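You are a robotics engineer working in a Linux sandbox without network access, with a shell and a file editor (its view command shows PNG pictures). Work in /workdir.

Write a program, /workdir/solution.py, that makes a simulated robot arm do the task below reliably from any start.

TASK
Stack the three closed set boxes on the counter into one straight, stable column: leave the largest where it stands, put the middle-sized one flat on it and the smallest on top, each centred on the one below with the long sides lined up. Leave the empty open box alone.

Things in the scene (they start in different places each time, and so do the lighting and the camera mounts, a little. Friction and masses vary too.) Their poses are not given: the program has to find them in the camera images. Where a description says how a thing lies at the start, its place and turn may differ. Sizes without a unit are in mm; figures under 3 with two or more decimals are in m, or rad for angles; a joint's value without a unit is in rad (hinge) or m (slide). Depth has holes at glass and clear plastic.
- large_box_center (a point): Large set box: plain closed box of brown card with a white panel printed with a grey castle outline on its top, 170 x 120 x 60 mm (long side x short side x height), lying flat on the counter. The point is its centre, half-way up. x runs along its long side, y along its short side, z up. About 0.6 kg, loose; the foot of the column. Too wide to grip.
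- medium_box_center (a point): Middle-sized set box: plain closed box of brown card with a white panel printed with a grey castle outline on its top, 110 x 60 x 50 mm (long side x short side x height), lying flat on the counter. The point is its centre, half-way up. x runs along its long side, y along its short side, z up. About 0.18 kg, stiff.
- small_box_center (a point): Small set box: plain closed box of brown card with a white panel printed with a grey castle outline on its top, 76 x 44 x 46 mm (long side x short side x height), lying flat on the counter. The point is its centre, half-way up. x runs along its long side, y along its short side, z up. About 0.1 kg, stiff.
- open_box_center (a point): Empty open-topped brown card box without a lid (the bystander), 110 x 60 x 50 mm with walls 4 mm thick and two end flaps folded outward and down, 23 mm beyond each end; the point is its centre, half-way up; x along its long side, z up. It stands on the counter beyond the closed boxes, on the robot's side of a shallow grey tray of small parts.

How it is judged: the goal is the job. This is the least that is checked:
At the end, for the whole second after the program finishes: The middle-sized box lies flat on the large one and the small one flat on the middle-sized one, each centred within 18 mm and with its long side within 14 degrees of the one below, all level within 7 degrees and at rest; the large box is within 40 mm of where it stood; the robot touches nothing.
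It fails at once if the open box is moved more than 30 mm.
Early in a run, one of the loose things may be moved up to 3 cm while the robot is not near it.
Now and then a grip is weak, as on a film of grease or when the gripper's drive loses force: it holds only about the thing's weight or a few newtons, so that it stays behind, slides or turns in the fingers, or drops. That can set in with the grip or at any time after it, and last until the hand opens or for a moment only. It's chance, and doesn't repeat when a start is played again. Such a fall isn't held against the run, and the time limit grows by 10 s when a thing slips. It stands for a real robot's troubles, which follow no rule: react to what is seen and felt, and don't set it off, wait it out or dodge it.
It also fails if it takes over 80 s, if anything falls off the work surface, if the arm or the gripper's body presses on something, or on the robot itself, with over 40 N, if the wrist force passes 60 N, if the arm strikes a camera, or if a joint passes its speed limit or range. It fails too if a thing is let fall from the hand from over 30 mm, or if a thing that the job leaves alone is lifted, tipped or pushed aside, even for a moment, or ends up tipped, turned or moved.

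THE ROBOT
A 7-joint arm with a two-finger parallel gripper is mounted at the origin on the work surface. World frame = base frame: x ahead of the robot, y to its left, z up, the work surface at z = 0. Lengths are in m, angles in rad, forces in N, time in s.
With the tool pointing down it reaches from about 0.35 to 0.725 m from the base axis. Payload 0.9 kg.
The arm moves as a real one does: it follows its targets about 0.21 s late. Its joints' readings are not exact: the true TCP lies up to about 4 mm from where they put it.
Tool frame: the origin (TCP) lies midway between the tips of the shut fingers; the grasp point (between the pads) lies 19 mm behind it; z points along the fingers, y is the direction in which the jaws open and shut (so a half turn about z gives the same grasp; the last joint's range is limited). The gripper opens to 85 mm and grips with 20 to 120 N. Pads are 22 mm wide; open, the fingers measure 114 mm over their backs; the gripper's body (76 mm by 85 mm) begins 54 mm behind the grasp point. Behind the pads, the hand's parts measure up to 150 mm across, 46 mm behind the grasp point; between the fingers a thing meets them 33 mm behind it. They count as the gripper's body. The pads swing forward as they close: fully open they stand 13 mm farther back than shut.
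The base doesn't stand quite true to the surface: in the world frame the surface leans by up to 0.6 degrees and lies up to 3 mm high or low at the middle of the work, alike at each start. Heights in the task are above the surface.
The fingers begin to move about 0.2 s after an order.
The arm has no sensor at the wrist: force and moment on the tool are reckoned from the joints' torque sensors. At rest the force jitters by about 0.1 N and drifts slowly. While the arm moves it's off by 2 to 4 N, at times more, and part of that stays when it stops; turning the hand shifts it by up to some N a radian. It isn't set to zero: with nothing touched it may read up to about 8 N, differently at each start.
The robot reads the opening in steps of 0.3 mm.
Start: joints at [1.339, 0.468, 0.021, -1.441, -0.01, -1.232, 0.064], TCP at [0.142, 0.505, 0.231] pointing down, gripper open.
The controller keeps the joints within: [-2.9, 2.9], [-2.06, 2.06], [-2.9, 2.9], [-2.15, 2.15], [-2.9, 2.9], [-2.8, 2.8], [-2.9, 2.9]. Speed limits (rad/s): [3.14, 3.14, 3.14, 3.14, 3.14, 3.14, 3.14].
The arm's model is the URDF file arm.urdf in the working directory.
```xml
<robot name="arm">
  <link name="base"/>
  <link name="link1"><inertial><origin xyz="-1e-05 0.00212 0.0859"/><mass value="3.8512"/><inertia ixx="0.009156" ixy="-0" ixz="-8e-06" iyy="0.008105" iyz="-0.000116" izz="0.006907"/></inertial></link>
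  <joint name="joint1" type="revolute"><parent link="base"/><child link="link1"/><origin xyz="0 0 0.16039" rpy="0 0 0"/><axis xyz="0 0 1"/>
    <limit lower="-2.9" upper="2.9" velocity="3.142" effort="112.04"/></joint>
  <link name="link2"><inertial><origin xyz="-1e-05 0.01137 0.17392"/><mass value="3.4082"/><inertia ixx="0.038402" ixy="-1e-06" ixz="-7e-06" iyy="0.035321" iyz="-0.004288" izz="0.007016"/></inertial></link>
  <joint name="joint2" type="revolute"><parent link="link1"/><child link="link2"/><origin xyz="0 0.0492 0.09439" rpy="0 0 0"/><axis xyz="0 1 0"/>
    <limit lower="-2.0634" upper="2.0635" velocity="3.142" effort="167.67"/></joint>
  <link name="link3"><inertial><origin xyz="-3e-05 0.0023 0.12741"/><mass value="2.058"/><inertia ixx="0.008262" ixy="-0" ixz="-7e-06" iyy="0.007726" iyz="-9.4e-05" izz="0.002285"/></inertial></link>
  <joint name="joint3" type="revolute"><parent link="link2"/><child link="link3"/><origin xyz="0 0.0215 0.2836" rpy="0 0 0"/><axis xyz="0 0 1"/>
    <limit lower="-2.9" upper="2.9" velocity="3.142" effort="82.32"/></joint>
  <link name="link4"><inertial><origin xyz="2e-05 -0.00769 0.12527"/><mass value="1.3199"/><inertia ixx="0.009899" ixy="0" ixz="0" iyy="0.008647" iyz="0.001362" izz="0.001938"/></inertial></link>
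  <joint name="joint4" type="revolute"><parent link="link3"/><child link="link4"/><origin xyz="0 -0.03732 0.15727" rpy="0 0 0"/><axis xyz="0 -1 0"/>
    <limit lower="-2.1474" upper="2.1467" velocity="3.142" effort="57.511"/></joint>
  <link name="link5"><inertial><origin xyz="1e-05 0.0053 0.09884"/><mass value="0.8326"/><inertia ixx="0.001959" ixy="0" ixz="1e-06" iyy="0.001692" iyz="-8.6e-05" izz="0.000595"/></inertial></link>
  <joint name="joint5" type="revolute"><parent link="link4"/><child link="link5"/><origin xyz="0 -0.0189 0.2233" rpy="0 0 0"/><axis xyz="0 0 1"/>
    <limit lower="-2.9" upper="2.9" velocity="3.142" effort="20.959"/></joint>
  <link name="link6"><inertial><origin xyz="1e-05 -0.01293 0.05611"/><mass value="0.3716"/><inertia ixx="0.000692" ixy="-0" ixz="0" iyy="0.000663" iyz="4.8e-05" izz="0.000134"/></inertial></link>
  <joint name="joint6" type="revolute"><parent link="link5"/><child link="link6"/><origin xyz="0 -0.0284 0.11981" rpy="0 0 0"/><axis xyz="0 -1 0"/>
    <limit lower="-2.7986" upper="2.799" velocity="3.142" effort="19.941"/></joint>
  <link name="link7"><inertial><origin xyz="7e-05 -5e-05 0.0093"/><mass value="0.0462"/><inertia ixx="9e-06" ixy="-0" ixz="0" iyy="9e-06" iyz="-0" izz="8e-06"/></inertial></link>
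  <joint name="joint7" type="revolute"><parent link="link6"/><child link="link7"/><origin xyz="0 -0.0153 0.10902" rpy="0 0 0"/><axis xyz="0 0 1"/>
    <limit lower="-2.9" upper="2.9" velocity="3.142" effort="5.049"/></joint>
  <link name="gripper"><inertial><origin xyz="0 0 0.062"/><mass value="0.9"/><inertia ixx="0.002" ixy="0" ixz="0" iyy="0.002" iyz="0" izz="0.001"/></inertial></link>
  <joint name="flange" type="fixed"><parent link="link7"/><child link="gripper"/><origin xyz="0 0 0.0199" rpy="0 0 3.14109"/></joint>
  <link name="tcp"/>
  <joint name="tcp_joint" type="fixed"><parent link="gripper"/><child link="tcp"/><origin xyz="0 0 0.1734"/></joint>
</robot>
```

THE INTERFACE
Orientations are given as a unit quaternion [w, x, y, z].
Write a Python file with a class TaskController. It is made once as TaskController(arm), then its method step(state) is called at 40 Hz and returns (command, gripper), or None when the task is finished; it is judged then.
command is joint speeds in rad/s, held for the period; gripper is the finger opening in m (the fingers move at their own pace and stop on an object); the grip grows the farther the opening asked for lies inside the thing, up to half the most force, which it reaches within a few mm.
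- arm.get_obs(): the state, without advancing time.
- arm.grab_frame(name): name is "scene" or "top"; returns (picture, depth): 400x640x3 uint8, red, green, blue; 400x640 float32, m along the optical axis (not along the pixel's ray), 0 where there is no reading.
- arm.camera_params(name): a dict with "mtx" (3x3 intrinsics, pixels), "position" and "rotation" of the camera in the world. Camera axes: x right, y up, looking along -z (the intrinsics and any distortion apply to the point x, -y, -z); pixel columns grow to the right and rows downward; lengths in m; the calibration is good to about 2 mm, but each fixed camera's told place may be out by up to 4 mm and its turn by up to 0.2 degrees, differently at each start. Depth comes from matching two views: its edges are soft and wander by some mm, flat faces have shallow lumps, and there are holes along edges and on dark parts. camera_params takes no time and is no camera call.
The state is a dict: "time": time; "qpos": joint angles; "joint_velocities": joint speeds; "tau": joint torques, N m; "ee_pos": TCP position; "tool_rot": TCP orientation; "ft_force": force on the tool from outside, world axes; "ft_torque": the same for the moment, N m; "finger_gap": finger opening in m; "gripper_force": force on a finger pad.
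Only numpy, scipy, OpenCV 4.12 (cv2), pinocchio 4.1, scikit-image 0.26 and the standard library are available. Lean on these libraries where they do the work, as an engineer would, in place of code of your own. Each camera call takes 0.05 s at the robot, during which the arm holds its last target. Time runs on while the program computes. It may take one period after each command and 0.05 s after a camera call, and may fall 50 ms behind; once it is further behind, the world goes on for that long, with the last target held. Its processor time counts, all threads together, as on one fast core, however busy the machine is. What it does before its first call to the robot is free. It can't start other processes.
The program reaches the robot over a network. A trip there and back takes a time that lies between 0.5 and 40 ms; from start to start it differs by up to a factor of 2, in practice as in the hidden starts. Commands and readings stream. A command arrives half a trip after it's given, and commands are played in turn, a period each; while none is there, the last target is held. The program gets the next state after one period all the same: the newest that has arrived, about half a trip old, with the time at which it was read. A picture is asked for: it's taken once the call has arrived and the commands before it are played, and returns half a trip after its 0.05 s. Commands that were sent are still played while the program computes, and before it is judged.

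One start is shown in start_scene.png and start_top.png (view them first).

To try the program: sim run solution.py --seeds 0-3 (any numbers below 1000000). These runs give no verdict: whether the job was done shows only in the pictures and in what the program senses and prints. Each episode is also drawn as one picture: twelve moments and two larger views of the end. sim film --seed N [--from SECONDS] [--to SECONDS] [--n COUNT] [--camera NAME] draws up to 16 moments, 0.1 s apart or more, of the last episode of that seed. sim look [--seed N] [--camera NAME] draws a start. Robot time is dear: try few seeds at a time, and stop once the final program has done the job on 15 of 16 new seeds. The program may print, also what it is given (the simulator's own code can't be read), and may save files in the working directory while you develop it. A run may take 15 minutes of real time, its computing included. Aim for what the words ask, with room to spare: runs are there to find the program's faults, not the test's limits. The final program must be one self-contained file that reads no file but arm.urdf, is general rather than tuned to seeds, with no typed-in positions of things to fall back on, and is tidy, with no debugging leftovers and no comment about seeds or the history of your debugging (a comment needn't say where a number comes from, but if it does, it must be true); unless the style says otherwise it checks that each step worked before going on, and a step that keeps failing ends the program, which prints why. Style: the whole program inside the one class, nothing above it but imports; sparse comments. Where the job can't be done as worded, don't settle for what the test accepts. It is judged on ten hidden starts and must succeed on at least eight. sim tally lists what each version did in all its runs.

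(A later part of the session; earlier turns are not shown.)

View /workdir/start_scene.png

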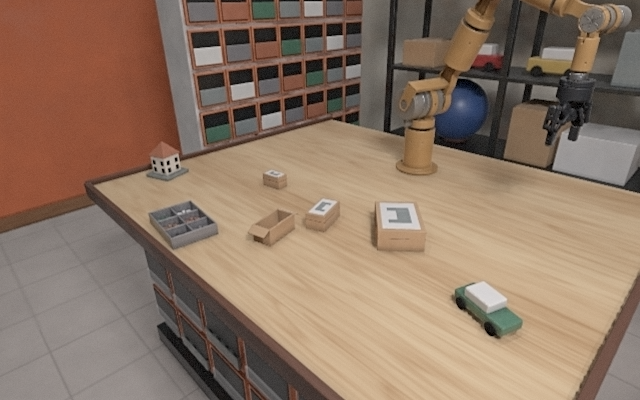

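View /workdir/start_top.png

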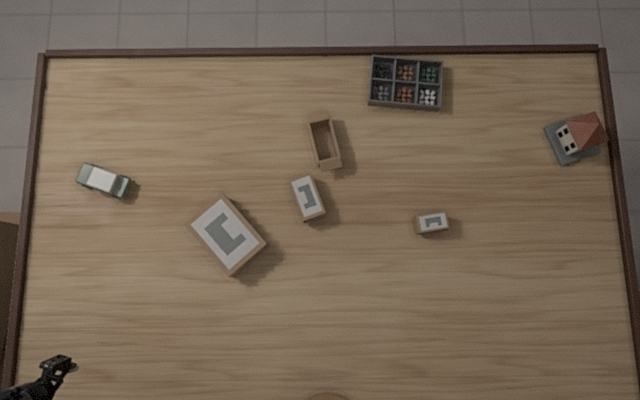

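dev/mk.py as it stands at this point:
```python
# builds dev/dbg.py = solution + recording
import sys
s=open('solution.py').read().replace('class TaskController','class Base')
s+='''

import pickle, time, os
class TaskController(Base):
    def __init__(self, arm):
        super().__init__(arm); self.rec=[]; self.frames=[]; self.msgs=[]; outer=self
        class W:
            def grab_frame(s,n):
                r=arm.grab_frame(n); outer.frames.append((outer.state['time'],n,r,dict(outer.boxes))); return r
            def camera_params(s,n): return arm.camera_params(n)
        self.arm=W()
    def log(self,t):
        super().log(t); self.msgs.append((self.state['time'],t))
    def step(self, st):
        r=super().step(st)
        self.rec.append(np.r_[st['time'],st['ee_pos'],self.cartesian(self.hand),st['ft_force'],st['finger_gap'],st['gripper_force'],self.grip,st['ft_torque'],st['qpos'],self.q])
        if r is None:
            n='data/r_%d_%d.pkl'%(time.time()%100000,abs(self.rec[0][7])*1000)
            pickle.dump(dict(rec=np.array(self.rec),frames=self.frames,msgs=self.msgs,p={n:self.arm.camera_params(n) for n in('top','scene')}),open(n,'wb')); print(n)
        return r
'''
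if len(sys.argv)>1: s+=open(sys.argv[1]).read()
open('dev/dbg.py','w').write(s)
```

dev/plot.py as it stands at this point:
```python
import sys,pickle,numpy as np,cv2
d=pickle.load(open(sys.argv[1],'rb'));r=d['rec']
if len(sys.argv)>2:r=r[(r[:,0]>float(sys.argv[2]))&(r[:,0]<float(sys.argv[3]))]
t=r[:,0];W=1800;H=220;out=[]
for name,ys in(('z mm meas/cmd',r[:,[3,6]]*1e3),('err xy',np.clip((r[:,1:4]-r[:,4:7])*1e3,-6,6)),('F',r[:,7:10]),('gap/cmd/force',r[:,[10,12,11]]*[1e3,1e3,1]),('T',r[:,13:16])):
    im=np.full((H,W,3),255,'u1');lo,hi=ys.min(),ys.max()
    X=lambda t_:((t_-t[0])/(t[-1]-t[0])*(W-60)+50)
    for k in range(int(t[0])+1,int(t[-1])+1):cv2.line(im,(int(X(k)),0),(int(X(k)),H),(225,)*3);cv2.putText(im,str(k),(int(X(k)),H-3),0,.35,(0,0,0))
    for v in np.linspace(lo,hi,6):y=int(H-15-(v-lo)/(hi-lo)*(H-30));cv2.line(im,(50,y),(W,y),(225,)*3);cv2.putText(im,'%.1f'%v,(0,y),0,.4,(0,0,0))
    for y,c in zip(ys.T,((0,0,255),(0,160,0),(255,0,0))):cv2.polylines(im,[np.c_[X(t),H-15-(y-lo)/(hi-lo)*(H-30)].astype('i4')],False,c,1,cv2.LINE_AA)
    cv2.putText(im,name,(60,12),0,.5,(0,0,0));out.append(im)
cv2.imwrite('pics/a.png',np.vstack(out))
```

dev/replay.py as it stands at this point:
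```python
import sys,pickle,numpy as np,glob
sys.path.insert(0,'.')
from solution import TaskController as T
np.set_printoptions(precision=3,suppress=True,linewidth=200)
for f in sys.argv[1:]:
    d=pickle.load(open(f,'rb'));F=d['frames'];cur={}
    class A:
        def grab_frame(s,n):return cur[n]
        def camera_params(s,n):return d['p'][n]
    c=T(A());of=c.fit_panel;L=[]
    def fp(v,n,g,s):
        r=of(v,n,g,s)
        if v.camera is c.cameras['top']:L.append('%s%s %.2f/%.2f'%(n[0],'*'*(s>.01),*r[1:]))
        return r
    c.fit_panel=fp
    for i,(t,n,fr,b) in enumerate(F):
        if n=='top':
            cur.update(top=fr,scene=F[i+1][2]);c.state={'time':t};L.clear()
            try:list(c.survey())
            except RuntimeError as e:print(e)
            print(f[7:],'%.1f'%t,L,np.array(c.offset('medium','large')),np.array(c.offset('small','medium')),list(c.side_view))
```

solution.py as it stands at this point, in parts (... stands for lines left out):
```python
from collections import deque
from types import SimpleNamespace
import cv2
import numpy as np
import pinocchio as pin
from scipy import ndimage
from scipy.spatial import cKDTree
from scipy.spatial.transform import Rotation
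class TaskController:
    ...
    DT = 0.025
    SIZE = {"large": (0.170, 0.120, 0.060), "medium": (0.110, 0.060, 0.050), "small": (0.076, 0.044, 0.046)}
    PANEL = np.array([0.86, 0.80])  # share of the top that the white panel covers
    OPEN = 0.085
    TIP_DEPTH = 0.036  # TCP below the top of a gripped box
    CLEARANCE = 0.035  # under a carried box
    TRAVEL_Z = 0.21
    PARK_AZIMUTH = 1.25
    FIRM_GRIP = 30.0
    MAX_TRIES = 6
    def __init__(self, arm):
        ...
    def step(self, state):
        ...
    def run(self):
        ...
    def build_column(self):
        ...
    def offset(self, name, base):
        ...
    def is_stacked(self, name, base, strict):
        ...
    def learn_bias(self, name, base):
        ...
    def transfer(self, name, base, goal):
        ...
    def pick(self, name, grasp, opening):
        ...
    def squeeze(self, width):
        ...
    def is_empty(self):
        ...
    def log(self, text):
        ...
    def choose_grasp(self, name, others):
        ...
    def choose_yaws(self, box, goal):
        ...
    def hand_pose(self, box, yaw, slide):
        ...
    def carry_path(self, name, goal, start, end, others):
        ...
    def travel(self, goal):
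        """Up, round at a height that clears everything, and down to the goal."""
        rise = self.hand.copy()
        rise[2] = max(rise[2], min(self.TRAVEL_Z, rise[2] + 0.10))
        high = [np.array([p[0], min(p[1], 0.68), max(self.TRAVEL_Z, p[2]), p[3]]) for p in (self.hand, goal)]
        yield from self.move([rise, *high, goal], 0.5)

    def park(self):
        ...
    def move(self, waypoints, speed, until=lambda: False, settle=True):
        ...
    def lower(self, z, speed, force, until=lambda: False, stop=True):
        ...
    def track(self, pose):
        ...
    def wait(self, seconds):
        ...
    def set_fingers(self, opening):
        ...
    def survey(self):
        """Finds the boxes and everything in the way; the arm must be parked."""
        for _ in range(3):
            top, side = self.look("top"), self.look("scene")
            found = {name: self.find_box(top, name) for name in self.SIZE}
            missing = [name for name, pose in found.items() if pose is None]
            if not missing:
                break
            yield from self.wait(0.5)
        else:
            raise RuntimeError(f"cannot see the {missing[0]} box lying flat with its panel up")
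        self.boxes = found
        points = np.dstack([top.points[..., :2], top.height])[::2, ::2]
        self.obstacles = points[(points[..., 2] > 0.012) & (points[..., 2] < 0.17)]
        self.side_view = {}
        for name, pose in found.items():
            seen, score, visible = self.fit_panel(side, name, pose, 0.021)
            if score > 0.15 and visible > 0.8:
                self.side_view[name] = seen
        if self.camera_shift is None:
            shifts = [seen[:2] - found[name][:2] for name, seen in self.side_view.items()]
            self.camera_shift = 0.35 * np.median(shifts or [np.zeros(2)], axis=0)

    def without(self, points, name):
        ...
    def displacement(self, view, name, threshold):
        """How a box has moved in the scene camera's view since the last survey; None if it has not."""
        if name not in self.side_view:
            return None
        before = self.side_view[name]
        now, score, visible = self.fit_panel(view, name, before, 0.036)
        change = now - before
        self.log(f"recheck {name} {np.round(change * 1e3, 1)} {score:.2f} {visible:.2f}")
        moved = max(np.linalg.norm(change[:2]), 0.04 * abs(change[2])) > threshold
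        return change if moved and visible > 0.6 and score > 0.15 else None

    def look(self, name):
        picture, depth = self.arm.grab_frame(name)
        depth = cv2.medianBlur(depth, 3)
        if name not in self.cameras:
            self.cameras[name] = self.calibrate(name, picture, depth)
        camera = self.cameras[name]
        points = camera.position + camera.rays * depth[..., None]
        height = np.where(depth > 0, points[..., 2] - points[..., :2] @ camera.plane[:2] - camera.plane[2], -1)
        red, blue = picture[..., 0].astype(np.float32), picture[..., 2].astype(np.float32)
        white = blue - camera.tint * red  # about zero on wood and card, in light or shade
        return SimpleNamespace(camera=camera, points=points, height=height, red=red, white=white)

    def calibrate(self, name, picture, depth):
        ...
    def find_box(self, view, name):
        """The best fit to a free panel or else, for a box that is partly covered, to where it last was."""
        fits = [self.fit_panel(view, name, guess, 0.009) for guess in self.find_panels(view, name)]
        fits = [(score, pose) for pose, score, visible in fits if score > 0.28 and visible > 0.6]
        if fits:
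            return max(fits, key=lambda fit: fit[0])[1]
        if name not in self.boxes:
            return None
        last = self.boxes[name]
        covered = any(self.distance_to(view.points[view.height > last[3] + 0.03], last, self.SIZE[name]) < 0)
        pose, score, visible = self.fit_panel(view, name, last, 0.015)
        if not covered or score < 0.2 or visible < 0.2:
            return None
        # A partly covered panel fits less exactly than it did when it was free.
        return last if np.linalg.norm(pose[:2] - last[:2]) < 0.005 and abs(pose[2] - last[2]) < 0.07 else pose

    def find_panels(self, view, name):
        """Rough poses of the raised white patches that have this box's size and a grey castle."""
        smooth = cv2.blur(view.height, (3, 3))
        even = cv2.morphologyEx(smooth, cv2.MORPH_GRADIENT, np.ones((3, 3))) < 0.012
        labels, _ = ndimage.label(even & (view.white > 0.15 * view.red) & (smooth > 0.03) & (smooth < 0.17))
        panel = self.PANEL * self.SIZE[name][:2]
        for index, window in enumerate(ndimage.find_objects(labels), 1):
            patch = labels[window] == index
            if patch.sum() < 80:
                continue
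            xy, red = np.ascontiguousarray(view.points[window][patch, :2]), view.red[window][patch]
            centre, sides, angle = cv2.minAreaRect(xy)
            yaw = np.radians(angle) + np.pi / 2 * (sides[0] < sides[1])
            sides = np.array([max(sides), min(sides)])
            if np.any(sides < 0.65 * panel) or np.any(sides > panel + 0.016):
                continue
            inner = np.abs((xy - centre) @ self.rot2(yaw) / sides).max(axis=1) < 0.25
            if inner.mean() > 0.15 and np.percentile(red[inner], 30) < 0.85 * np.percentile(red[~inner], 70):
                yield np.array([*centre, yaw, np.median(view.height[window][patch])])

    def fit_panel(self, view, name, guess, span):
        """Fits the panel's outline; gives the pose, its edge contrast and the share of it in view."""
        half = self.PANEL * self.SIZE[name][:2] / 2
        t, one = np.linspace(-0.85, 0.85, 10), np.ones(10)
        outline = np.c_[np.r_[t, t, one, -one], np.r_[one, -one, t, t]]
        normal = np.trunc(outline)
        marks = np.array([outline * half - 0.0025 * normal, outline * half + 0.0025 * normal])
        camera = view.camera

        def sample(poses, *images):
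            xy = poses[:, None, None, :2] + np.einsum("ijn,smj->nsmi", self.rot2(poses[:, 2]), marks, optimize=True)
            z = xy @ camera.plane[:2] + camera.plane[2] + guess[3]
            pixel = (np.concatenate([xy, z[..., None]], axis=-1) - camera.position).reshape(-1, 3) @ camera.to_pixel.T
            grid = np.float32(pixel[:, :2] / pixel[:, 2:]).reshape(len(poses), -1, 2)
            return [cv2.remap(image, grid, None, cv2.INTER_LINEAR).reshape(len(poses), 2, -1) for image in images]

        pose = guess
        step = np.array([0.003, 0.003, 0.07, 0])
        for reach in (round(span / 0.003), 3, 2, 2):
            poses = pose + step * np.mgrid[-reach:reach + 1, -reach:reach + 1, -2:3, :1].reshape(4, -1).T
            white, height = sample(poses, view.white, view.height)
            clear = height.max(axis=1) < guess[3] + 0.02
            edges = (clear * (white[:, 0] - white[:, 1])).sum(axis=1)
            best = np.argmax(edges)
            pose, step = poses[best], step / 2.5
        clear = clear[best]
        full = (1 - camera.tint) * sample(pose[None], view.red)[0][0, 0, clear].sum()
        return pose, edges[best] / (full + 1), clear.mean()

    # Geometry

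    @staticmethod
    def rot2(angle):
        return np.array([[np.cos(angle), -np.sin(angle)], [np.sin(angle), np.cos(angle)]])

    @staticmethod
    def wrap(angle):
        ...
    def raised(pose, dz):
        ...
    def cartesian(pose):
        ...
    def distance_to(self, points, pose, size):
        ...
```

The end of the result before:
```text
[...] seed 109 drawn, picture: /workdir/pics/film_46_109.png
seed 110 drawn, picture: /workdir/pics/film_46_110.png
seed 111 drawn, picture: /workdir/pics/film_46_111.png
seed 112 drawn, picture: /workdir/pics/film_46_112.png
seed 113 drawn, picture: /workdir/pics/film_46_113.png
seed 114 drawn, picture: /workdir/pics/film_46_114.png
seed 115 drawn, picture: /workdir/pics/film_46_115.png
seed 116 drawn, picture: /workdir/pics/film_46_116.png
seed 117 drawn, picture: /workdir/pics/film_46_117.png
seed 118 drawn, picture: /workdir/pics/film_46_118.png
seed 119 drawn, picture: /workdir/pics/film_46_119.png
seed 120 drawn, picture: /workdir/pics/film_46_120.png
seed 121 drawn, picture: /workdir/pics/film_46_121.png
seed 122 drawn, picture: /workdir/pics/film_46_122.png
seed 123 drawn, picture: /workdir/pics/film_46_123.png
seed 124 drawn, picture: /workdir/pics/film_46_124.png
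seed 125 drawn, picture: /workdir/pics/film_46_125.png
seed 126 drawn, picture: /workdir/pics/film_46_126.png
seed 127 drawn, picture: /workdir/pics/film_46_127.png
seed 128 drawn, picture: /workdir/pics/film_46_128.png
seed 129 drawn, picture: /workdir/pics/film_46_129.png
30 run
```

```bash
cd /workdir; python3 - <<'E'
s=open('solution.py').read()
def rep(a,b):
    global s
    assert a in s,a
    s=s.replace(a,b)
rep('''            if np.any(sides < 0.65 * panel) or np.any(sides > panel + 0.016):
                continue
            inner = np.abs((xy - centre) @ self.rot2(yaw) / sides).max(axis=1) < 0.25
''','''            local, heights = (xy - centre) @ self.rot2(yaw), view.height[window][patch]
            slope = np.linalg.lstsq(np.c_[local, np.ones(len(local))], heights, rcond=None)[0][:2]
            if np.abs(sides * np.hypot(1, slope) - panel).max() > 0.016:
                continue
            inner = np.abs(local / sides).max(axis=1) < 0.25
''')
rep("np.median(view.height[window][patch])])","np.median(heights)])")
rep("name, last, 0.015)","name, last, 0.006)")
rep('''        rise = self.hand.copy()
        rise[2] = max(rise[2], min(self.TRAVEL_Z, rise[2] + 0.10))
''','')
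rep("[rise, *high, goal]","[*high, goal]")
rep("white, height = sample(poses, view.white, view.height)","white, height = sample(poses, view.white, view.ceiling)")
rep("height=height, red=red, white=white)","height=height, ceiling=ceiling, red=red, white=white)")
rep("        red, blue = picture","        ceiling = cv2.dilate(height, np.ones((3, 3)))\n        red, blue = picture")
open('solution.py','w').write(s)
E
python3 dev/replay.py old/r_* | grep "m\*"; python3 dev/replay.py data/r_* | cut -c1-120
python3 - <<'E'
import pickle,cv2,numpy as np
d=pickle.load(open('data/r_15033_2408.pkl','rb'))
import sys;sys.path.insert(0,'.')
from solution import TaskController as T
o=[]
class A:
    def grab_frame(s,n):return f
    def camera_params(s,n):return d['p'][n]
c=T(A())
for t,n,f,b in d['frames']:
    if n=='top':
        v=c.look(n);o.append(np.hstack([f[0][...,::-1],cv2.applyColorMap(np.clip((v.height+.01)/.08*255,0,255).astype('u1'),20),cv2.cvtColor((v.white>.15*v.red).astype('u1')*255,8)])[50:330])
cv2.imwrite('pics/a.png',np.vstack(o))
E
```

View /workdir/pics/a.png

```text
15031_1004.pkl 0.0 ['l 0.51/1.00', 'm 0.49/1.00', 's 0.51/1.00'] [ 0.378  0.002 -1.134 -0.06 ] [ 0.103  0.288  0.82  -0.
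15031_3460.pkl 0.0 ['l 0.48/1.00', 'm 0.46/1.00', 's 0.45/1.00'] [ 0.442 -0.265  0.704 -0.061] [-0.005 -0.268  1.127 -0.
15031_3963.pkl 0.0 ['l 0.57/1.00', 'm 0.56/1.00', 's 0.55/1.00'] [ 0.447  0.627 -1.3   -0.06 ] [-0.308  0.359  0.806 -0.
Traceback (most recent call last):
  File "/workdir/dev/replay.py", line 19, in <module>
    try:list(c.survey())
        ~~~~^^^^^^^^^^^^
  File "/workdir/solution.py", line 336, in survey
    yield from self.wait(0.5)
  File "/workdir/solution.py", line 315, in wait
    yield self.track(self.hand)
                     ^^^^^^^^^
AttributeError: 'TaskController' object has no attribute 'hand'
```

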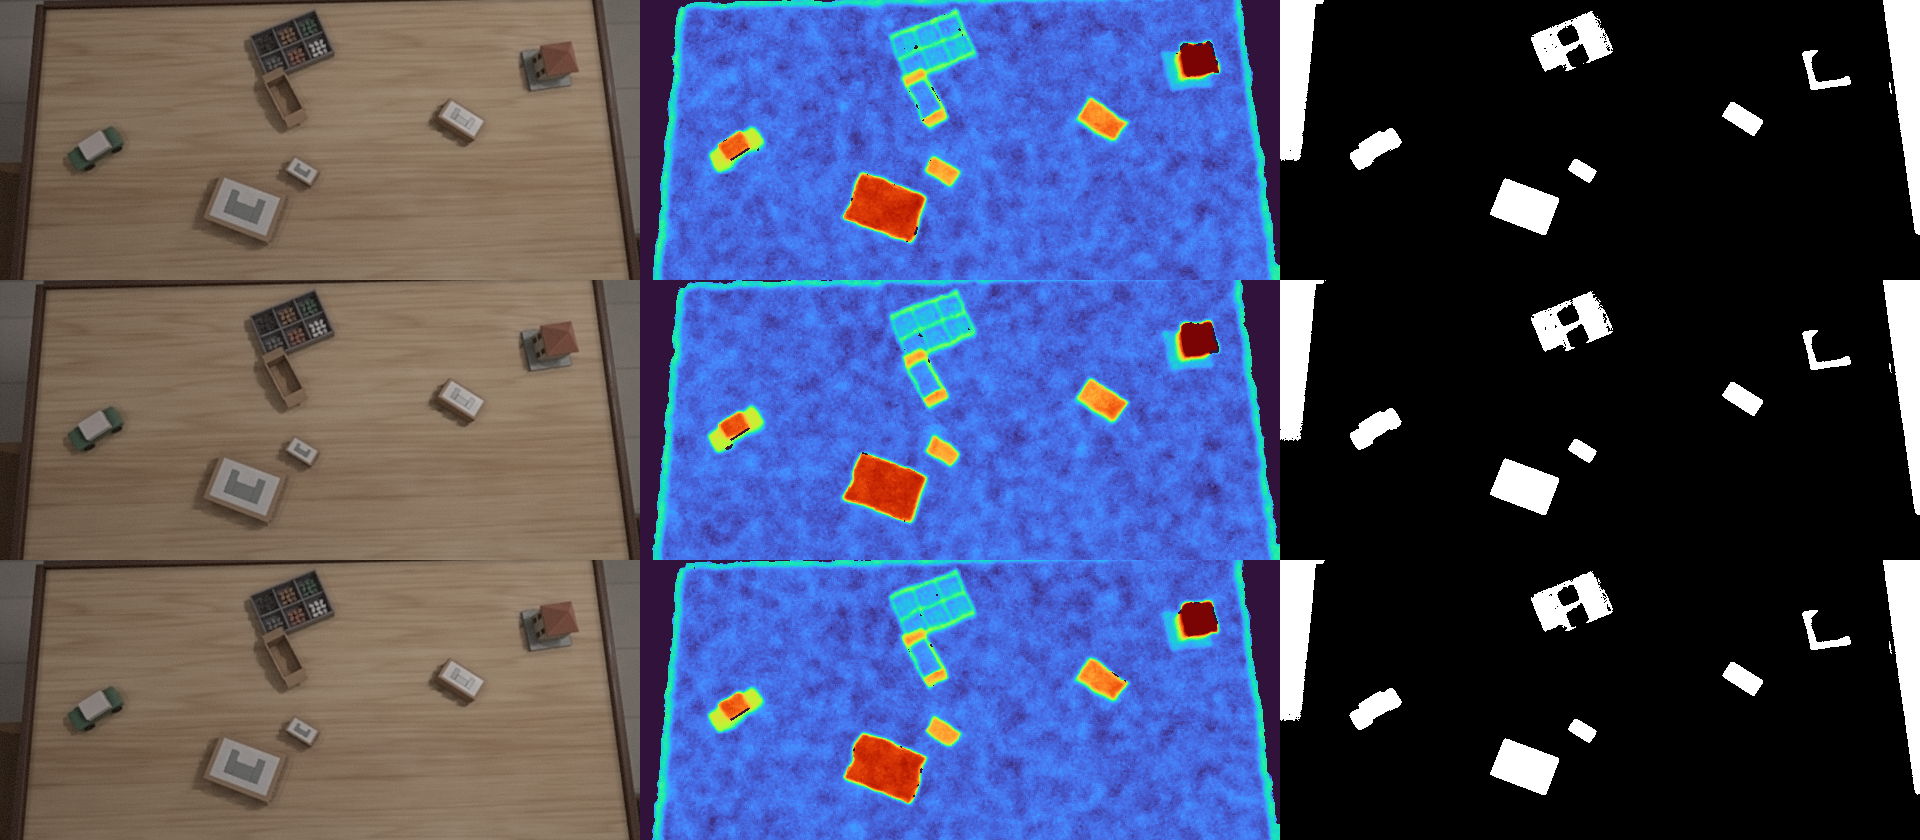

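```bash
cd /workdir; python3 - <<'E'
s=open('solution.py').read()
def rep(a,b):
    global s
    assert a in s,a
    s=s.replace(a,b)
def between(a,b,new):
    global s
    i=s.index(a);j=s.index(b,i);s=s[:i]+new+s[j:]
between("            if np.abs(sides * np.hypot","    def fit_panel",'''            if np.abs(sides * np.hypot(1, slope) - panel).max() < 0.016:
                yield np.array([*centre, yaw, np.median(heights)])

''')
rep("xy, red = np.ascontiguousarray(view.points[window][patch, :2]), view.red[window][patch]","xy = np.ascontiguousarray(view.points[window][patch, :2])")
rep(" that have this box's size and a grey castle"," that have the size of this box's panel")
between("        clear = clear[best]\n","    # Geometry",'''        clear = clear[best]
        full = (1 - camera.tint) * np.maximum(sample(pose[None], view.red)[0][0, 0], 1)
        contrast = clear * (white[best, 0] - white[best, 1]) / full
        return SimpleNamespace(
            pose=pose,
            visible=clear.mean(),
            contrast=contrast.sum() / max(clear.sum(), 1),
            weakest_side=contrast.reshape(4, -1).mean(axis=1).min(),
        )

''')
rep('"""Fits the panel\'s outline; gives the pose, its edge contrast and the share of it in view."""','"""Fits the panel\'s outline to the edges between white and card, leaving out what is covered."""')
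between("        fits = [(score","    def find_panels",'''        fits = [fit for fit in fits if fit.weakest_side > 0.2]
        if fits:
            return max(fits, key=lambda fit: fit.contrast).pose
        if name not in self.boxes:
            return None
        last = self.boxes[name]
        covered = any(self.distance_to(view.points[view.height > last[3] + 0.03], last, self.SIZE[name]) < 0)
        fit = self.fit_panel(view, name, last, 0.006)
        if not covered or fit.contrast < 0.15 or fit.visible < 0.2:
            return None
        # A partly covered panel fits less exactly than it did when it was free.
        change = fit.pose - last
        return last if np.linalg.norm(change[:2]) < 0.005 and abs(change[2]) < 0.07 else fit.pose

''')
between("            seen, score, visible =","        if self.camera_shift is None",'''            fit = self.fit_panel(side, name, pose, 0.021)
            if fit.contrast > 0.12 and fit.visible > 0.75:
                self.side_view[name] = fit.pose
''')
between("        now, score, visible =","    def look(",'''        fit = self.fit_panel(view, name, before, 0.036)
        change = fit.pose - before
        self.log(f"recheck {name} {np.round(change * 1e3, 1)} {fit.contrast:.2f} {fit.visible:.2f}")
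        moved = max(np.linalg.norm(change[:2]), 0.04 * abs(change[2])) > threshold
        return change if moved and fit.visible > 0.6 and fit.contrast > 0.12 else None

''')
open('solution.py','w').write(s)
s=open('dev/replay.py').read()
s=s.replace("%.2f/%.2f'%(n[0],'*'*(s>.01),*r[1:])","%.2f/%.2f/%.2f'%(n[0],'*'*(s<.007),r.contrast,r.weakest_side,r.visible)+(str((r.pose-g)[:3]*1e3//1) if s<.007 else '')").replace("of=c.fit_panel;","c.wait=lambda t:[];of=c.fit_panel;")
open('dev/replay.py','w').write(s)
E
python3 dev/replay.py old/r_* | cut -c1-200; python3 dev/replay.py data/r_* | sed 's/\] \[.*\] \[/] [/'
```

```text
4775_2328.pkl 0.0 ['l 0.54/0.53/1.00', 'm 0.51/0.50/1.00', 's 0.48/0.45/1.00'] [ 0.658 -0.176  1.295 -0.06 ] [ 0.041  0.403  1.49  -0.051] ['large', 'medium', 'small']
4775_2328.pkl 15.4 ['l 0.53/0.15/0.82', 'l* 0.53/0.15/0.82[0. 0. 8.]', 'm 0.48/0.41/1.00', 's 0.49/0.45/1.00'] [-0.001  0.004 -0.008 -0.   ] [ 0.283 -0.029 -0.362 -0.111] ['medium', 'small']
4775_2328.pkl 30.1 ['l 0.53/0.14/0.82', 'l* 0.53/0.13/0.82[-1.  0. -5.]', 'm* 0.30/0.00/0.50[ -4.   0. -18.]', 's 0.49/0.47/1.00'] [-0.001  0.004 -0.008 -0.   ] [ 0.003  0.    -0.01  -0.001] ['small']
4784_293.pkl 0.0 ['l 0.51/0.49/1.00', 'm 0.51/0.49/1.00', 's 0.49/0.46/1.00'] [-0.563  0.444 -1.504 -0.061] [ 0.338  0.313 -0.53  -0.051] ['large', 'medium', 'small']
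4784_293.pkl 17.3 ['l 0.44/0.18/0.85', 'l* 0.45/0.14/0.82[  0.   0. -16.]', 'm 0.46/0.40/1.00', 's 0.50/0.46/1.00'] [ 0.007  0.006 -0.007 -0.001] [-0.236  0.12   1.114 -0.11 ] ['large', 'medium', 'sma
4784_293.pkl 29.5 ['l 0.49/0.07/0.80', 'l* 0.49/0.07/0.80[ 0.  0. -7.]', 'm 0.47/0.45/1.00', 's 0.50/0.47/1.00'] [ 0.001 -0.001  0.01  -0.001] [-0.228  0.13   1.103 -0.111] ['large', 'medium', 'small'
4784_293.pkl 44.1 ['l 0.49/0.07/0.80', 'l* 0.49/0.07/0.80[ 0.  0. -5.]', 'm* 0.31/0.00/0.72[ -3.  -1. -36.]', 's 0.47/0.41/1.00'] [ 0.001 -0.001  0.01  -0.001] [-0.004 -0.001  0.009 -0.   ] ['large', 
4875_1535.pkl 0.0 ['l 0.57/0.56/1.00', 'm 0.56/0.55/1.00', 's 0.56/0.55/1.00'] [-0.509 -0.004 -0.549 -0.06 ] [ 0.23   0.16   0.155 -0.05 ] ['large', 'medium', 'small']
4875_1535.pkl 15.0 ['l 0.57/0.55/1.00', 'm 0.52/0.45/1.00', 's 0.56/0.52/1.00'] [-0.001  0.003 -0.    -0.001] [-0.227  0.011 -0.396 -0.11 ] ['medium', 'small']
4875_1535.pkl 27.8 ['l 0.56/0.54/1.00', 'm* 0.45/0.00/0.50[-3. -1. 44.]', 's 0.53/0.41/1.00'] [-0.002  0.003  0.008 -0.001] [ 0.     0.    -0.016  0.001] ['small']
4876_5032.pkl 0.0 ['l 0.56/0.55/1.00', 'm 0.55/0.51/1.00', 's 0.54/0.51/1.00'] [ 0.16   0.243  0.418 -0.059] [-0.353 -0.301  0.37  -0.052] ['large', 'medium', 'small']
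4876_5032.pkl 13.0 ['l 0.58/0.55/1.00', 'm 0.53/0.49/1.00', 's 0.55/0.52/1.00'] [-0.     0.003  0.004 -0.   ] [-0.041 -0.179  0.783 -0.111] ['medium', 'small']
4876_5032.pkl 26.3 ['l 0.58/0.55/1.00', 'm* 0.35/0.00/0.70[ -2.   0. -30.]', 's 0.54/0.47/1.00'] [-0.     0.003  0.004 -0.001] [-0.004 -0.    -0.007 -0.   ] ['small']
4882_432.pkl 0.0 ['l 0.52/0.51/1.00', 'm 0.45/0.43/1.00', 's 0.46/0.42/1.00'] [ 0.163 -0.268 -0.155 -0.06 ] [ 0.338  0.209  0.814 -0.05 ] ['large', 'medium', 'small']
4882_432.pkl 6.1 ['l 0.52/0.50/1.00', 'm 0.45/0.43/1.00', 's 0.46/0.42/1.00'] [ 0.143 -0.281 -0.161 -0.06 ] [ 0.354  0.226  0.82  -0.05 ] ['large', 'medium', 'small']
4882_432.pkl 20.4 ['l 0.47/0.29/0.95', 'm 0.43/0.39/1.00', 's 0.46/0.42/1.00'] [ 0.003  0.003 -0.006 -0.001] [ 0.527 -0.118  0.659 -0.11 ] ['medium', 'small']
4882_432.pkl 35.0 ['l 0.50/0.12/0.82', 'l* 0.50/0.12/0.82[-1.  0. -7.]', 'm* 0.38/0.00/0.33[ -2.   0. -29.]', 's 0.48/0.43/1.00'] [ 0.003  0.003 -0.006 -0.001] [ 0.002 -0.    -0.018  0.   ] ['small']
4883_194.pkl 0.0 ['l 0.52/0.51/1.00', 'm 0.51/0.48/1.00', 's 0.50/0.48/1.00'] [ 0.335 -0.109  0.577 -0.061] [-0.483  0.386 -0.547 -0.049] ['large', 'medium', 'small']
4883_194.pkl 6.1 ['l 0.53/0.53/1.00', 'm 0.52/0.49/1.00', 's 0.50/0.49/1.00'] [ 0.335 -0.11   0.579 -0.061] [-0.468  0.362 -0.552 -0.05 ] ['large', 'medium', 'small']
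4883_194.pkl 20.8 ['l 0.52/0.50/1.00', 'm 0.46/0.42/1.00', 's 0.51/0.49/1.00'] [ 0.001  0.002 -0.007 -0.001] [-0.255 -0.066  0.038 -0.11 ] ['medium', 'small']
4883_194.pkl 34.1 ['l 0.52/0.49/1.00', 'm* 0.44/0.03/0.38[ 0.  0. 28.]', 's 0.45/0.42/1.00'] [ 0.001  0.002 -0.002  0.   ] [-0.001  0.    -0.012 -0.001] ['medium', 'small']
4902_911.pkl 0.0 ['l 0.59/0.58/1.00', 'm 0.57/0.54/1.00', 's 0.57/0.56/1.00'] [ 0.184  0.427 -1.055 -0.061] [-0.155  0.09  -0.592 -0.05 ] ['large', 'medium', 'small']
4902_911.pkl 13.8 ['l 0.57/0.52/1.00', 'm 0.52/0.46/1.00', 's 0.57/0.56/1.00'] [-0.001  0.004  0.006 -0.001] [ 0.207  0.235  1.481 -0.11 ] ['medium', 'small']
4902_911.pkl 27.4 ['l 0.58/0.22/0.85', 'm* 0.41/0.04/0.47[ -1.   0. -18.]', 's 0.51/0.44/1.00'] [-0.001  0.004  0.001 -0.001] [-0.004  0.    -0.016  0.   ] ['large', 'small']
4903_224.pkl 0.0 ['l 0.46/0.46/1.00', 'm 0.45/0.44/1.00', 's 0.49/0.46/1.00'] [ 0.075  0.155  1.278 -0.06 ] [ 0.408  0.066 -1.517 -0.052] ['large', 'medium', 'small']
4903_224.pkl 14.6 ['l 0.43/0.15/0.85', 'l* 0.43/0.14/0.85[ 0. -1.  0.]', 'm 0.43/0.39/1.00', 's 0.48/0.45/1.00'] [-0.002  0.002 -0.006  0.   ] [ 0.128  0.564 -0.248 -0.112] ['medium', 'small']
4903_224.pkl 29.1 ['l 0.44/0.11/0.82', 'l* 0.44/0.11/0.82[ 0. -1. -7.]', 'm* 0.30/0.00/0.57[-1.  0.  8.]', 's 0.44/0.38/1.00'] [-0.002  0.002 -0.006  0.   ] [-0. -0. -0.  0.] ['small']
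4914_585.pkl 0.0 ['l 0.55/0.53/1.00', 'm 0.52/0.48/1.00', 's 0.54/0.51/1.00'] [-0.164 -0.227  0.004 -0.059] [ 0.074  0.423 -0.613 -0.05 ] ['large', 'medium', 'small']
4914_585.pkl 6.4 ['l 0.56/0.55/1.00', 'm 0.52/0.50/1.00', 's 0.55/0.51/1.00'] [-0.148 -0.228  0.007 -0.061] [ 0.059  0.425 -0.611 -0.049] ['large', 'medium', 'small']
4914_585.pkl 20.0 ['l 0.51/0.38/0.97', 'm 0.48/0.45/1.00', 's 0.55/0.50/1.00'] [-0.    -0.003  0.003 -0.   ] [-0.09   0.2   -0.599 -0.11 ] ['medium', 'small']
4914_585.pkl 32.5 ['l 0.53/0.48/1.00', 'm* 0.38/0.00/0.35[ -1.   0. -12.]', 's 0.49/0.44/1.00'] [-0.    -0.002  0.001  0.   ] [-0.004  0.    -0.01  -0.001] ['small']
4932_1003.pkl 0.0 ['l 0.51/0.50/1.00', 'm 0.47/0.45/1.00', 's 0.48/0.45/1.00'] [ 0.192 -0.642  1.458 -0.06 ] [-0.285 -0.234 -0.679 -0.049] ['large', 'medium', 'small']
4932_1003.pkl 5.6 ['l 0.52/0.50/1.00', 'm 0.48/0.47/1.00', 's 0.48/0.45/1.00'] [ 0.211 -0.659  1.475 -0.06 ] [-0.304 -0.248 -0.686 -0.05 ] ['large', 'medium', 'small']
4932_1003.pkl 21.5 ['l 0.47/0.41/1.00', 'm 0.49/0.44/1.00', 's 0.48/0.45/1.00'] [ 0.002 -0.008 -0.015 -0.001] [-0.004 -0.325  0.789 -0.11 ] ['medium', 'small']
4932_1003.pkl 32.5 ['l 0.47/0.05/0.78', 'l* 0.47/0.05/0.78[-1.  0.  2.]', 'm 0.51/0.45/1.00', 's 0.48/0.45/1.00'] [ 0.001  0.008 -0.006 -0.001] [-0.007 -0.34   0.783 -0.11 ] ['medium', 'small']
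4932_1003.pkl 45.6 ['l 0.49/0.05/0.70', 'l* 0.49/0.05/0.70[-1. -1. 11.]', 'm* 0.38/0.03/0.55[-1.  0.  0.]', 's 0.53/0.49/1.00'] [ 0.001  0.008 -0.006 -0.001] [ 0.    -0.     0.006  0.001] ['small']
15031_1004.pkl 0.0 ['l 0.51/0.50/1.00', 'm 0.49/0.48/1.00', 's 0.51/0.48/1.00'] ['large', 'medium', 'small']
15031_3460.pkl 0.0 ['l 0.48/0.48/1.00', 'm 0.46/0.43/1.00', 's 0.45/0.43/1.00'] ['large', 'medium', 'small']
15031_3963.pkl 0.0 ['l 0.57/0.56/1.00', 'm 0.56/0.54/1.00', 's 0.55/0.50/1.00'] ['large', 'medium', 'small']
15033_2408.pkl 0.0 ['l 0.53/0.51/1.00', 'm 0.48/0.47/1.00', 's 0.49/0.48/1.00'] ['large', 'medium', 'small']
15033_2408.pkl 0.6 ['l 0.53/0.50/1.00', 'm 0.49/0.46/1.00', 's 0.49/0.47/1.00'] ['large', 'medium', 'small']
15033_2408.pkl 1.2 ['l 0.53/0.50/1.00', 'm 0.49/0.47/1.00', 's 0.49/0.47/1.00'] ['large', 'medium', 'small']
15035_384.pkl 0.0 ['l 0.60/0.59/1.00', 'm 0.57/0.51/1.00', 's 0.57/0.54/1.00'] ['large', 'medium', 'small']
15035_489.pkl 0.0 ['l 0.49/0.48/1.00', 'm 0.46/0.44/1.00', 's 0.47/0.45/1.00'] ['large', 'medium', 'small']
15035_938.pkl 0.0 ['l 0.58/0.57/1.00', 'm 0.56/0.53/1.00', 's 0.55/0.53/1.00'] ['large', 'medium', 'small']
15037_3177.pkl 0.0 ['l 0.60/0.58/1.00', 'm 0.57/0.55/1.00', 's 0.58/0.56/1.00'] ['large', 'medium', 'small']
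15038_1571.pkl 0.0 ['l 0.57/0.55/1.00', 'm 0.53/0.51/1.00', 's 0.55/0.53/1.00'] ['large', 'medium', 'small']
15039_2037.pkl 0.0 ['l 0.53/0.52/1.00', 'm 0.49/0.47/1.00', 's 0.50/0.47/1.00'] ['large', 'medium', 'small']
15039_350.pkl 0.0 ['l 0.56/0.54/1.00', 'm 0.52/0.48/1.00', 's 0.55/0.53/1.00'] ['large', 'medium', 'small']
15041_1488.pkl 0.0 ['l 0.55/0.53/1.00', 'm 0.52/0.49/1.00', 's 0.52/0.49/1.00'] ['large', 'medium', 'small']
15043_137.pkl 0.0 ['l 0.53/0.50/1.00', 'm 0.49/0.47/1.00', 's 0.50/0.45/1.00'] ['large', 'medium', 'small']
15043_2289.pkl 0.0 ['l 0.52/0.50/1.00', 'm 0.49/0.47/1.00', 's 0.49/0.48/1.00'] ['large', 'medium', 'small']
15044_748.pkl 0.0 ['l 0.50/0.50/1.00', 'm 0.49/0.45/1.00', 's 0.51/0.49/1.00'] ['large', 'medium', 'small']
15045_1415.pkl 0.0 ['l 0.48/0.45/1.00', 'm 0.47/0.45/1.00', 's 0.46/0.42/1.00'] ['large', 'medium', 'small']
15047_240.pkl 0.0 ['l 0.51/0.46/1.00', 'm 0.41/0.27/1.00', 'm 0.50/0.48/1.00', 's 0.49/0.47/1.00'] ['large', 'medium', 'small']
15047_662.pkl 0.0 ['l 0.48/0.47/1.00', 'm 0.44/0.42/1.00', 's 0.46/0.42/1.00'] ['large', 'medium', 'small']
15048_307.pkl 0.0 ['l 0.52/0.50/1.00', 'm 0.47/0.46/1.00', 's 0.48/0.45/1.00'] ['large', 'medium', 'small']
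15049_1729.pkl 0.0 ['l 0.52/0.50/1.00', 'm 0.48/0.45/1.00', 's 0.51/0.49/1.00'] ['large', 'medium', 'small']
15051_966.pkl 0.0 ['l 0.55/0.54/1.00', 'm 0.54/0.50/1.00', 's 0.53/0.49/1.00'] ['large', 'medium', 'small']
15052_1210.pkl 0.0 ['l 0.55/0.54/1.00', 'm 0.51/0.49/1.00', 's 0.54/0.52/1.00'] ['large', 'medium', 'small']
15052_1218.pkl 0.0 ['l 0.53/0.53/1.00', 'm 0.51/0.49/1.00', 's 0.51/0.50/1.00'] ['large', 'medium', 'small']
15054_5654.pkl 0.0 ['l 0.52/0.51/1.00', 'm 0.48/0.46/1.00', 's 0.49/0.46/1.00'] ['large', 'medium', 'small']
15056_1199.pkl 0.0 ['l 0.50/0.46/1.00', 'm 0.47/0.44/1.00', 's 0.51/0.45/1.00'] ['large', 'medium', 'small']
15056_1514.pkl 0.0 ['l 0.53/0.52/1.00', 'm 0.50/0.48/1.00', 's 0.49/0.46/1.00'] ['large', 'medium', 'small']
15056_1901.pkl 0.0 ['l 0.52/0.50/1.00', 'm 0.49/0.46/1.00', 's 0.52/0.48/1.00'] ['large', 'medium', 'small']
15058_2088.pkl 0.0 ['l 0.50/0.49/1.00', 'm 0.46/0.44/1.00', 's 0.48/0.44/1.00'] ['large', 'medium', 'small']
15060_1022.pkl 0.0 ['l 0.54/0.53/1.00', 'm 0.51/0.47/1.00', 's 0.53/0.47/1.00'] ['large', 'medium', 'small']
15060_761.pkl 0.0 ['l 0.54/0.52/1.00', 'm 0.51/0.46/1.00', 's 0.51/0.48/1.00'] ['large', 'medium', 'small']
```

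```bash
cd /workdir; cat > dev/res.py <<'E'
import sys,pickle,numpy as np,glob,cv2
from scipy import ndimage
sys.path.insert(0,'.')
from solution import TaskController as T
rows=[]
for f in glob.glob('data/r_*')+glob.glob('old/r_*'):
    d=pickle.load(open(f,'rb'))
    class A:
        def grab_frame(s,n):return fr
        def camera_params(s,n):return d['p'][n]
    c=T(A())
    for t,n,fr,b in d['frames']:
        if n!='top':continue
        view=c.look(n);smooth=cv2.blur(view.height,(3,3))
        even = cv2.morphologyEx(smooth, cv2.MORPH_GRADIENT, np.ones((3, 3))) < 0.012
        L,N = ndimage.label(even & (view.white > 0.15 * view.red) & (smooth > 0.03) & (smooth < 0.17))
        for i in range(1,N+1):
            p=L==i
            if p.sum()<80:continue
            xy=np.ascontiguousarray(view.points[p,:2]);ce,si,_=cv2.minAreaRect(xy);X=np.c_[xy,np.ones(len(xy))];h=view.height[p]
            r=np.std(h-X@np.linalg.lstsq(X,h,rcond=None)[0]);px=fr[0][p].astype(float)
            g=np.percentile((px[:,1]-(px[:,0]+px[:,2])/2)/px[:,0],90)
            rows.append((ce[1]>.5,max(si)*1e3,min(si)*1e3,np.median(h)*1e3,r*1e3,g))
R=np.array(rows);np.set_printoptions(precision=2,suppress=True)
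for k in(0,1):
    S=R[(R[:,0]==k)&(R[:,2]>19)&(R[:,1]>49)];print(k,len(S),np.percentile(S,[0,5,50,95,100],axis=0))
S=R[(R[:,0]==1)&(R[:,1]<112)];print(S)
E
python3 dev/res.py
```

```text
0 195 [[  0.    61.4   31.58  44.22   0.98  -0.02]
 [  0.    63.47  33.15  44.78   1.16  -0.02]
 [  0.    94.98  48.93  50.45   1.45   0.  ]
 [  0.   147.77  97.97 124.07   1.89   0.01]
 [  0.   148.62  98.79 156.77   9.06   0.1 ]]
1 67 [[  1.    96.21  44.51  37.8    4.62   0.04]
 [  1.   117.99  45.56  40.21   8.86   0.06]
 [  1.   124.23  49.67  46.56   9.76   0.21]
 [  1.   128.28  52.79  51.8   10.48   0.26]
 [  1.   130.23  55.11  53.3   10.75   0.28]]
[[ 1.   96.21 47.25 53.3   4.62  0.17]]
```

```bash
cd /workdir; python3 - <<'E'
s=open('solution.py').read()
def between(a,b,new):
    global s
    i=s.index(a);j=s.index(b,i);s=s[:i]+new+s[j:]
between("            local, heights =","                yield np.array([*centre",'''            basis, heights = np.c_[(xy - centre) @ self.rot2(yaw), np.ones(len(xy))], view.height[window][patch]
            plane = np.linalg.lstsq(basis, heights, rcond=None)[0]
            flat = np.std(heights - basis @ plane) < 0.0032
            if flat and np.abs(sides * np.hypot(1, plane[:2]) - panel).max() < 0.016:
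''')
s=s.replace("of the raised white patches","of the flat, raised, white patches")
open('solution.py','w').write(s)
E
python3 dev/replay.py data/r_* old/r_* | grep -c -e cannot -e 0.27/1; mv data/r_* old
cat > dev/drop.txt <<'E'
    inj=None;cur=None
    def transfer(self,name,base,goal):
        self.cur=(name,goal); return (yield from super().transfer(name,base,goal))
    _step=step
    def step(self,st):
        r=self._step(st)
        if self.inj is None:
            self.inj=0;self.case=PLAN[int(abs(self.rec[0][7])*1000)]
        if r is None or self.cur is None: return r
        n,goal=self.cur;w=self.SIZE[n][1]
        if self.inj==0 and n==self.case[0] and st['gripper_force']>30 and np.linalg.norm(st['ee_pos'][:2]-goal[:2])<self.case[1]:
            self.inj=1;self.log('INJECT %s'%(self.case,))
        if 0<self.inj<10:
            self.inj+=1;return r[0],w+0.002
        return r
PLAN={1535:('medium',0.16),5032:('small',0.075),911:('small',0.22),585:('medium',0.115)}
E
python3 dev/mk.py dev/drop.txt; sim run dev/dbg.py --seeds 3,4,7,8 | grep -v -e recheck
```

```text
0
seed 3: ran (38.09 s, 0.09 s of it while the program computed)
  peaks (forces smoothed over 0.04 s; joint_speed as a share of its limit): {'wrist_N': 10.1, 'joint_speed': 0.44}
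  printed:
      0.0 s  grasp room 12.5 slide 0 opening 85
      0.0 s  picking the medium box
      8.6 s  INJECT ('medium', 0.16)
      9.5 s  the medium box slipped out of the hand
     12.4 s  medium on large: 92.4 mm off centre, turned -2.5 deg
     12.4 s  grasp room 12.5 slide 0 opening 85
     12.4 s  picking the medium box
     20.4 s  setting the medium box down +2 mm from the expected height
     23.7 s  medium on large: 2.3 mm off centre, turned -1.6 deg
     23.7 s  grasp room 20.5 slide 0 opening 85
     23.7 s  picking the small box
     33.3 s  setting the small box down +1 mm from the expected height
     36.5 s  medium on large: 1.9 mm off centre, turned -1.1 deg
     36.5 s  small on medium: 0.7 mm off centre, turned -0.6 deg
     36.5 s  done: the column stands straight
    data/r_15205_1535.pkl
seed 4: ran (26.91 s, 0.06 s of it while the program computed)
  peaks (forces smoothed over 0.04 s; joint_speed as a share of its limit): {'wrist_N': 16.14, 'joint_speed': 0.38}
  printed:
      0.0 s  grasp room 12.5 slide 0 opening 85
      0.0 s  picking the medium box
      9.2 s  setting the medium box down +3 mm from the expected height
     12.8 s  medium on large: 2.4 mm off centre, turned -1.2 deg
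     12.8 s  grasp room 20.5 slide 0 opening 85
     12.8 s  picking the small box
     19.6 s  INJECT ('small', 0.075)
     20.4 s  the small box slipped out of the hand
     25.4 s  stopped: cannot see the small box lying flat with its panel up
    data/r_15196_5032.pkl
seed 7: ran (38.43 s, 0.09 s of it while the program computed)
  peaks (forces smoothed over 0.04 s; joint_speed as a share of its limit): {'wrist_N': 13.46, 'joint_speed': 0.58}
  printed:
      0.0 s  grasp room 12.5 slide 0 opening 85
      0.0 s  picking the medium box
     10.2 s  setting the medium box down +1 mm from the expected height
     13.6 s  medium on large: 3.9 mm off centre, turned 0.4 deg
     13.6 s  grasp room 20.5 slide 0 opening 85
     13.6 s  picking the small box
     20.3 s  INJECT ('small', 0.22)
     21.1 s  the small box slipped out of the hand
     24.1 s  medium on large: 4.3 mm off centre, turned 0.1 deg
     24.1 s  grasp room 20.5 slide 0 opening 85
     24.1 s  picking the small box
     33.5 s  setting the small box down +1 mm from the expected height
     36.8 s  medium on large: 5.3 mm off centre, turned 0.5 deg
     36.8 s  small on medium: 1.4 mm off centre, turned -0.8 deg
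     36.8 s  done: the column stands straight
    data/r_15204_911.pkl
seed 8: ran (43.56 s, 0.1 s of it while the program computed)
  peaks (forces smoothed over 0.04 s; joint_speed as a share of its limit): {'wrist_N': 10.57, 'joint_speed': 0.31}
  printed:
      0.0 s  grasp room 12.5 slide 0 opening 85
      0.0 s  picking the medium box
      3.0 s  a box has moved; looking again
      6.5 s  grasp room 12.5 slide 0 opening 85
      6.5 s  picking the medium box
     13.6 s  INJECT ('medium', 0.115)
     14.4 s  the medium box slipped out of the hand
     17.6 s  medium on large: 35.8 mm off centre, turned -1.9 deg
     17.6 s  grasp room 12.5 slide 0 opening 85
     17.6 s  picking the medium box
     25.9 s  setting the medium box down +1 mm from the expected height
     29.5 s  medium on large: 2.8 mm off centre, turned -0.0 deg
     29.5 s  grasp room 20.5 slide 0 opening 85
     29.5 s  picking the small box
     38.5 s  setting the small box down +1 mm from the expected height
     41.9 s  medium on large: 2.7 mm off centre, turned -0.1 deg
     41.9 s  small on medium: 4.0 mm off centre, turned 0.0 deg
     41.9 s  done: the column stands straight
    data/r_15212_585.pkl
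seed 3 drawn, picture: /workdir/pics/film_50_3.png
seed 4 drawn, picture: /workdir/pics/film_50_4.png
seed 7 drawn, picture: /workdir/pics/film_50_7.png
seed 8 drawn, picture: /workdir/pics/film_50_8.png
4 run
```

View /workdir/pics/film_50_4.png

View /workdir/pics/film_50_3.png

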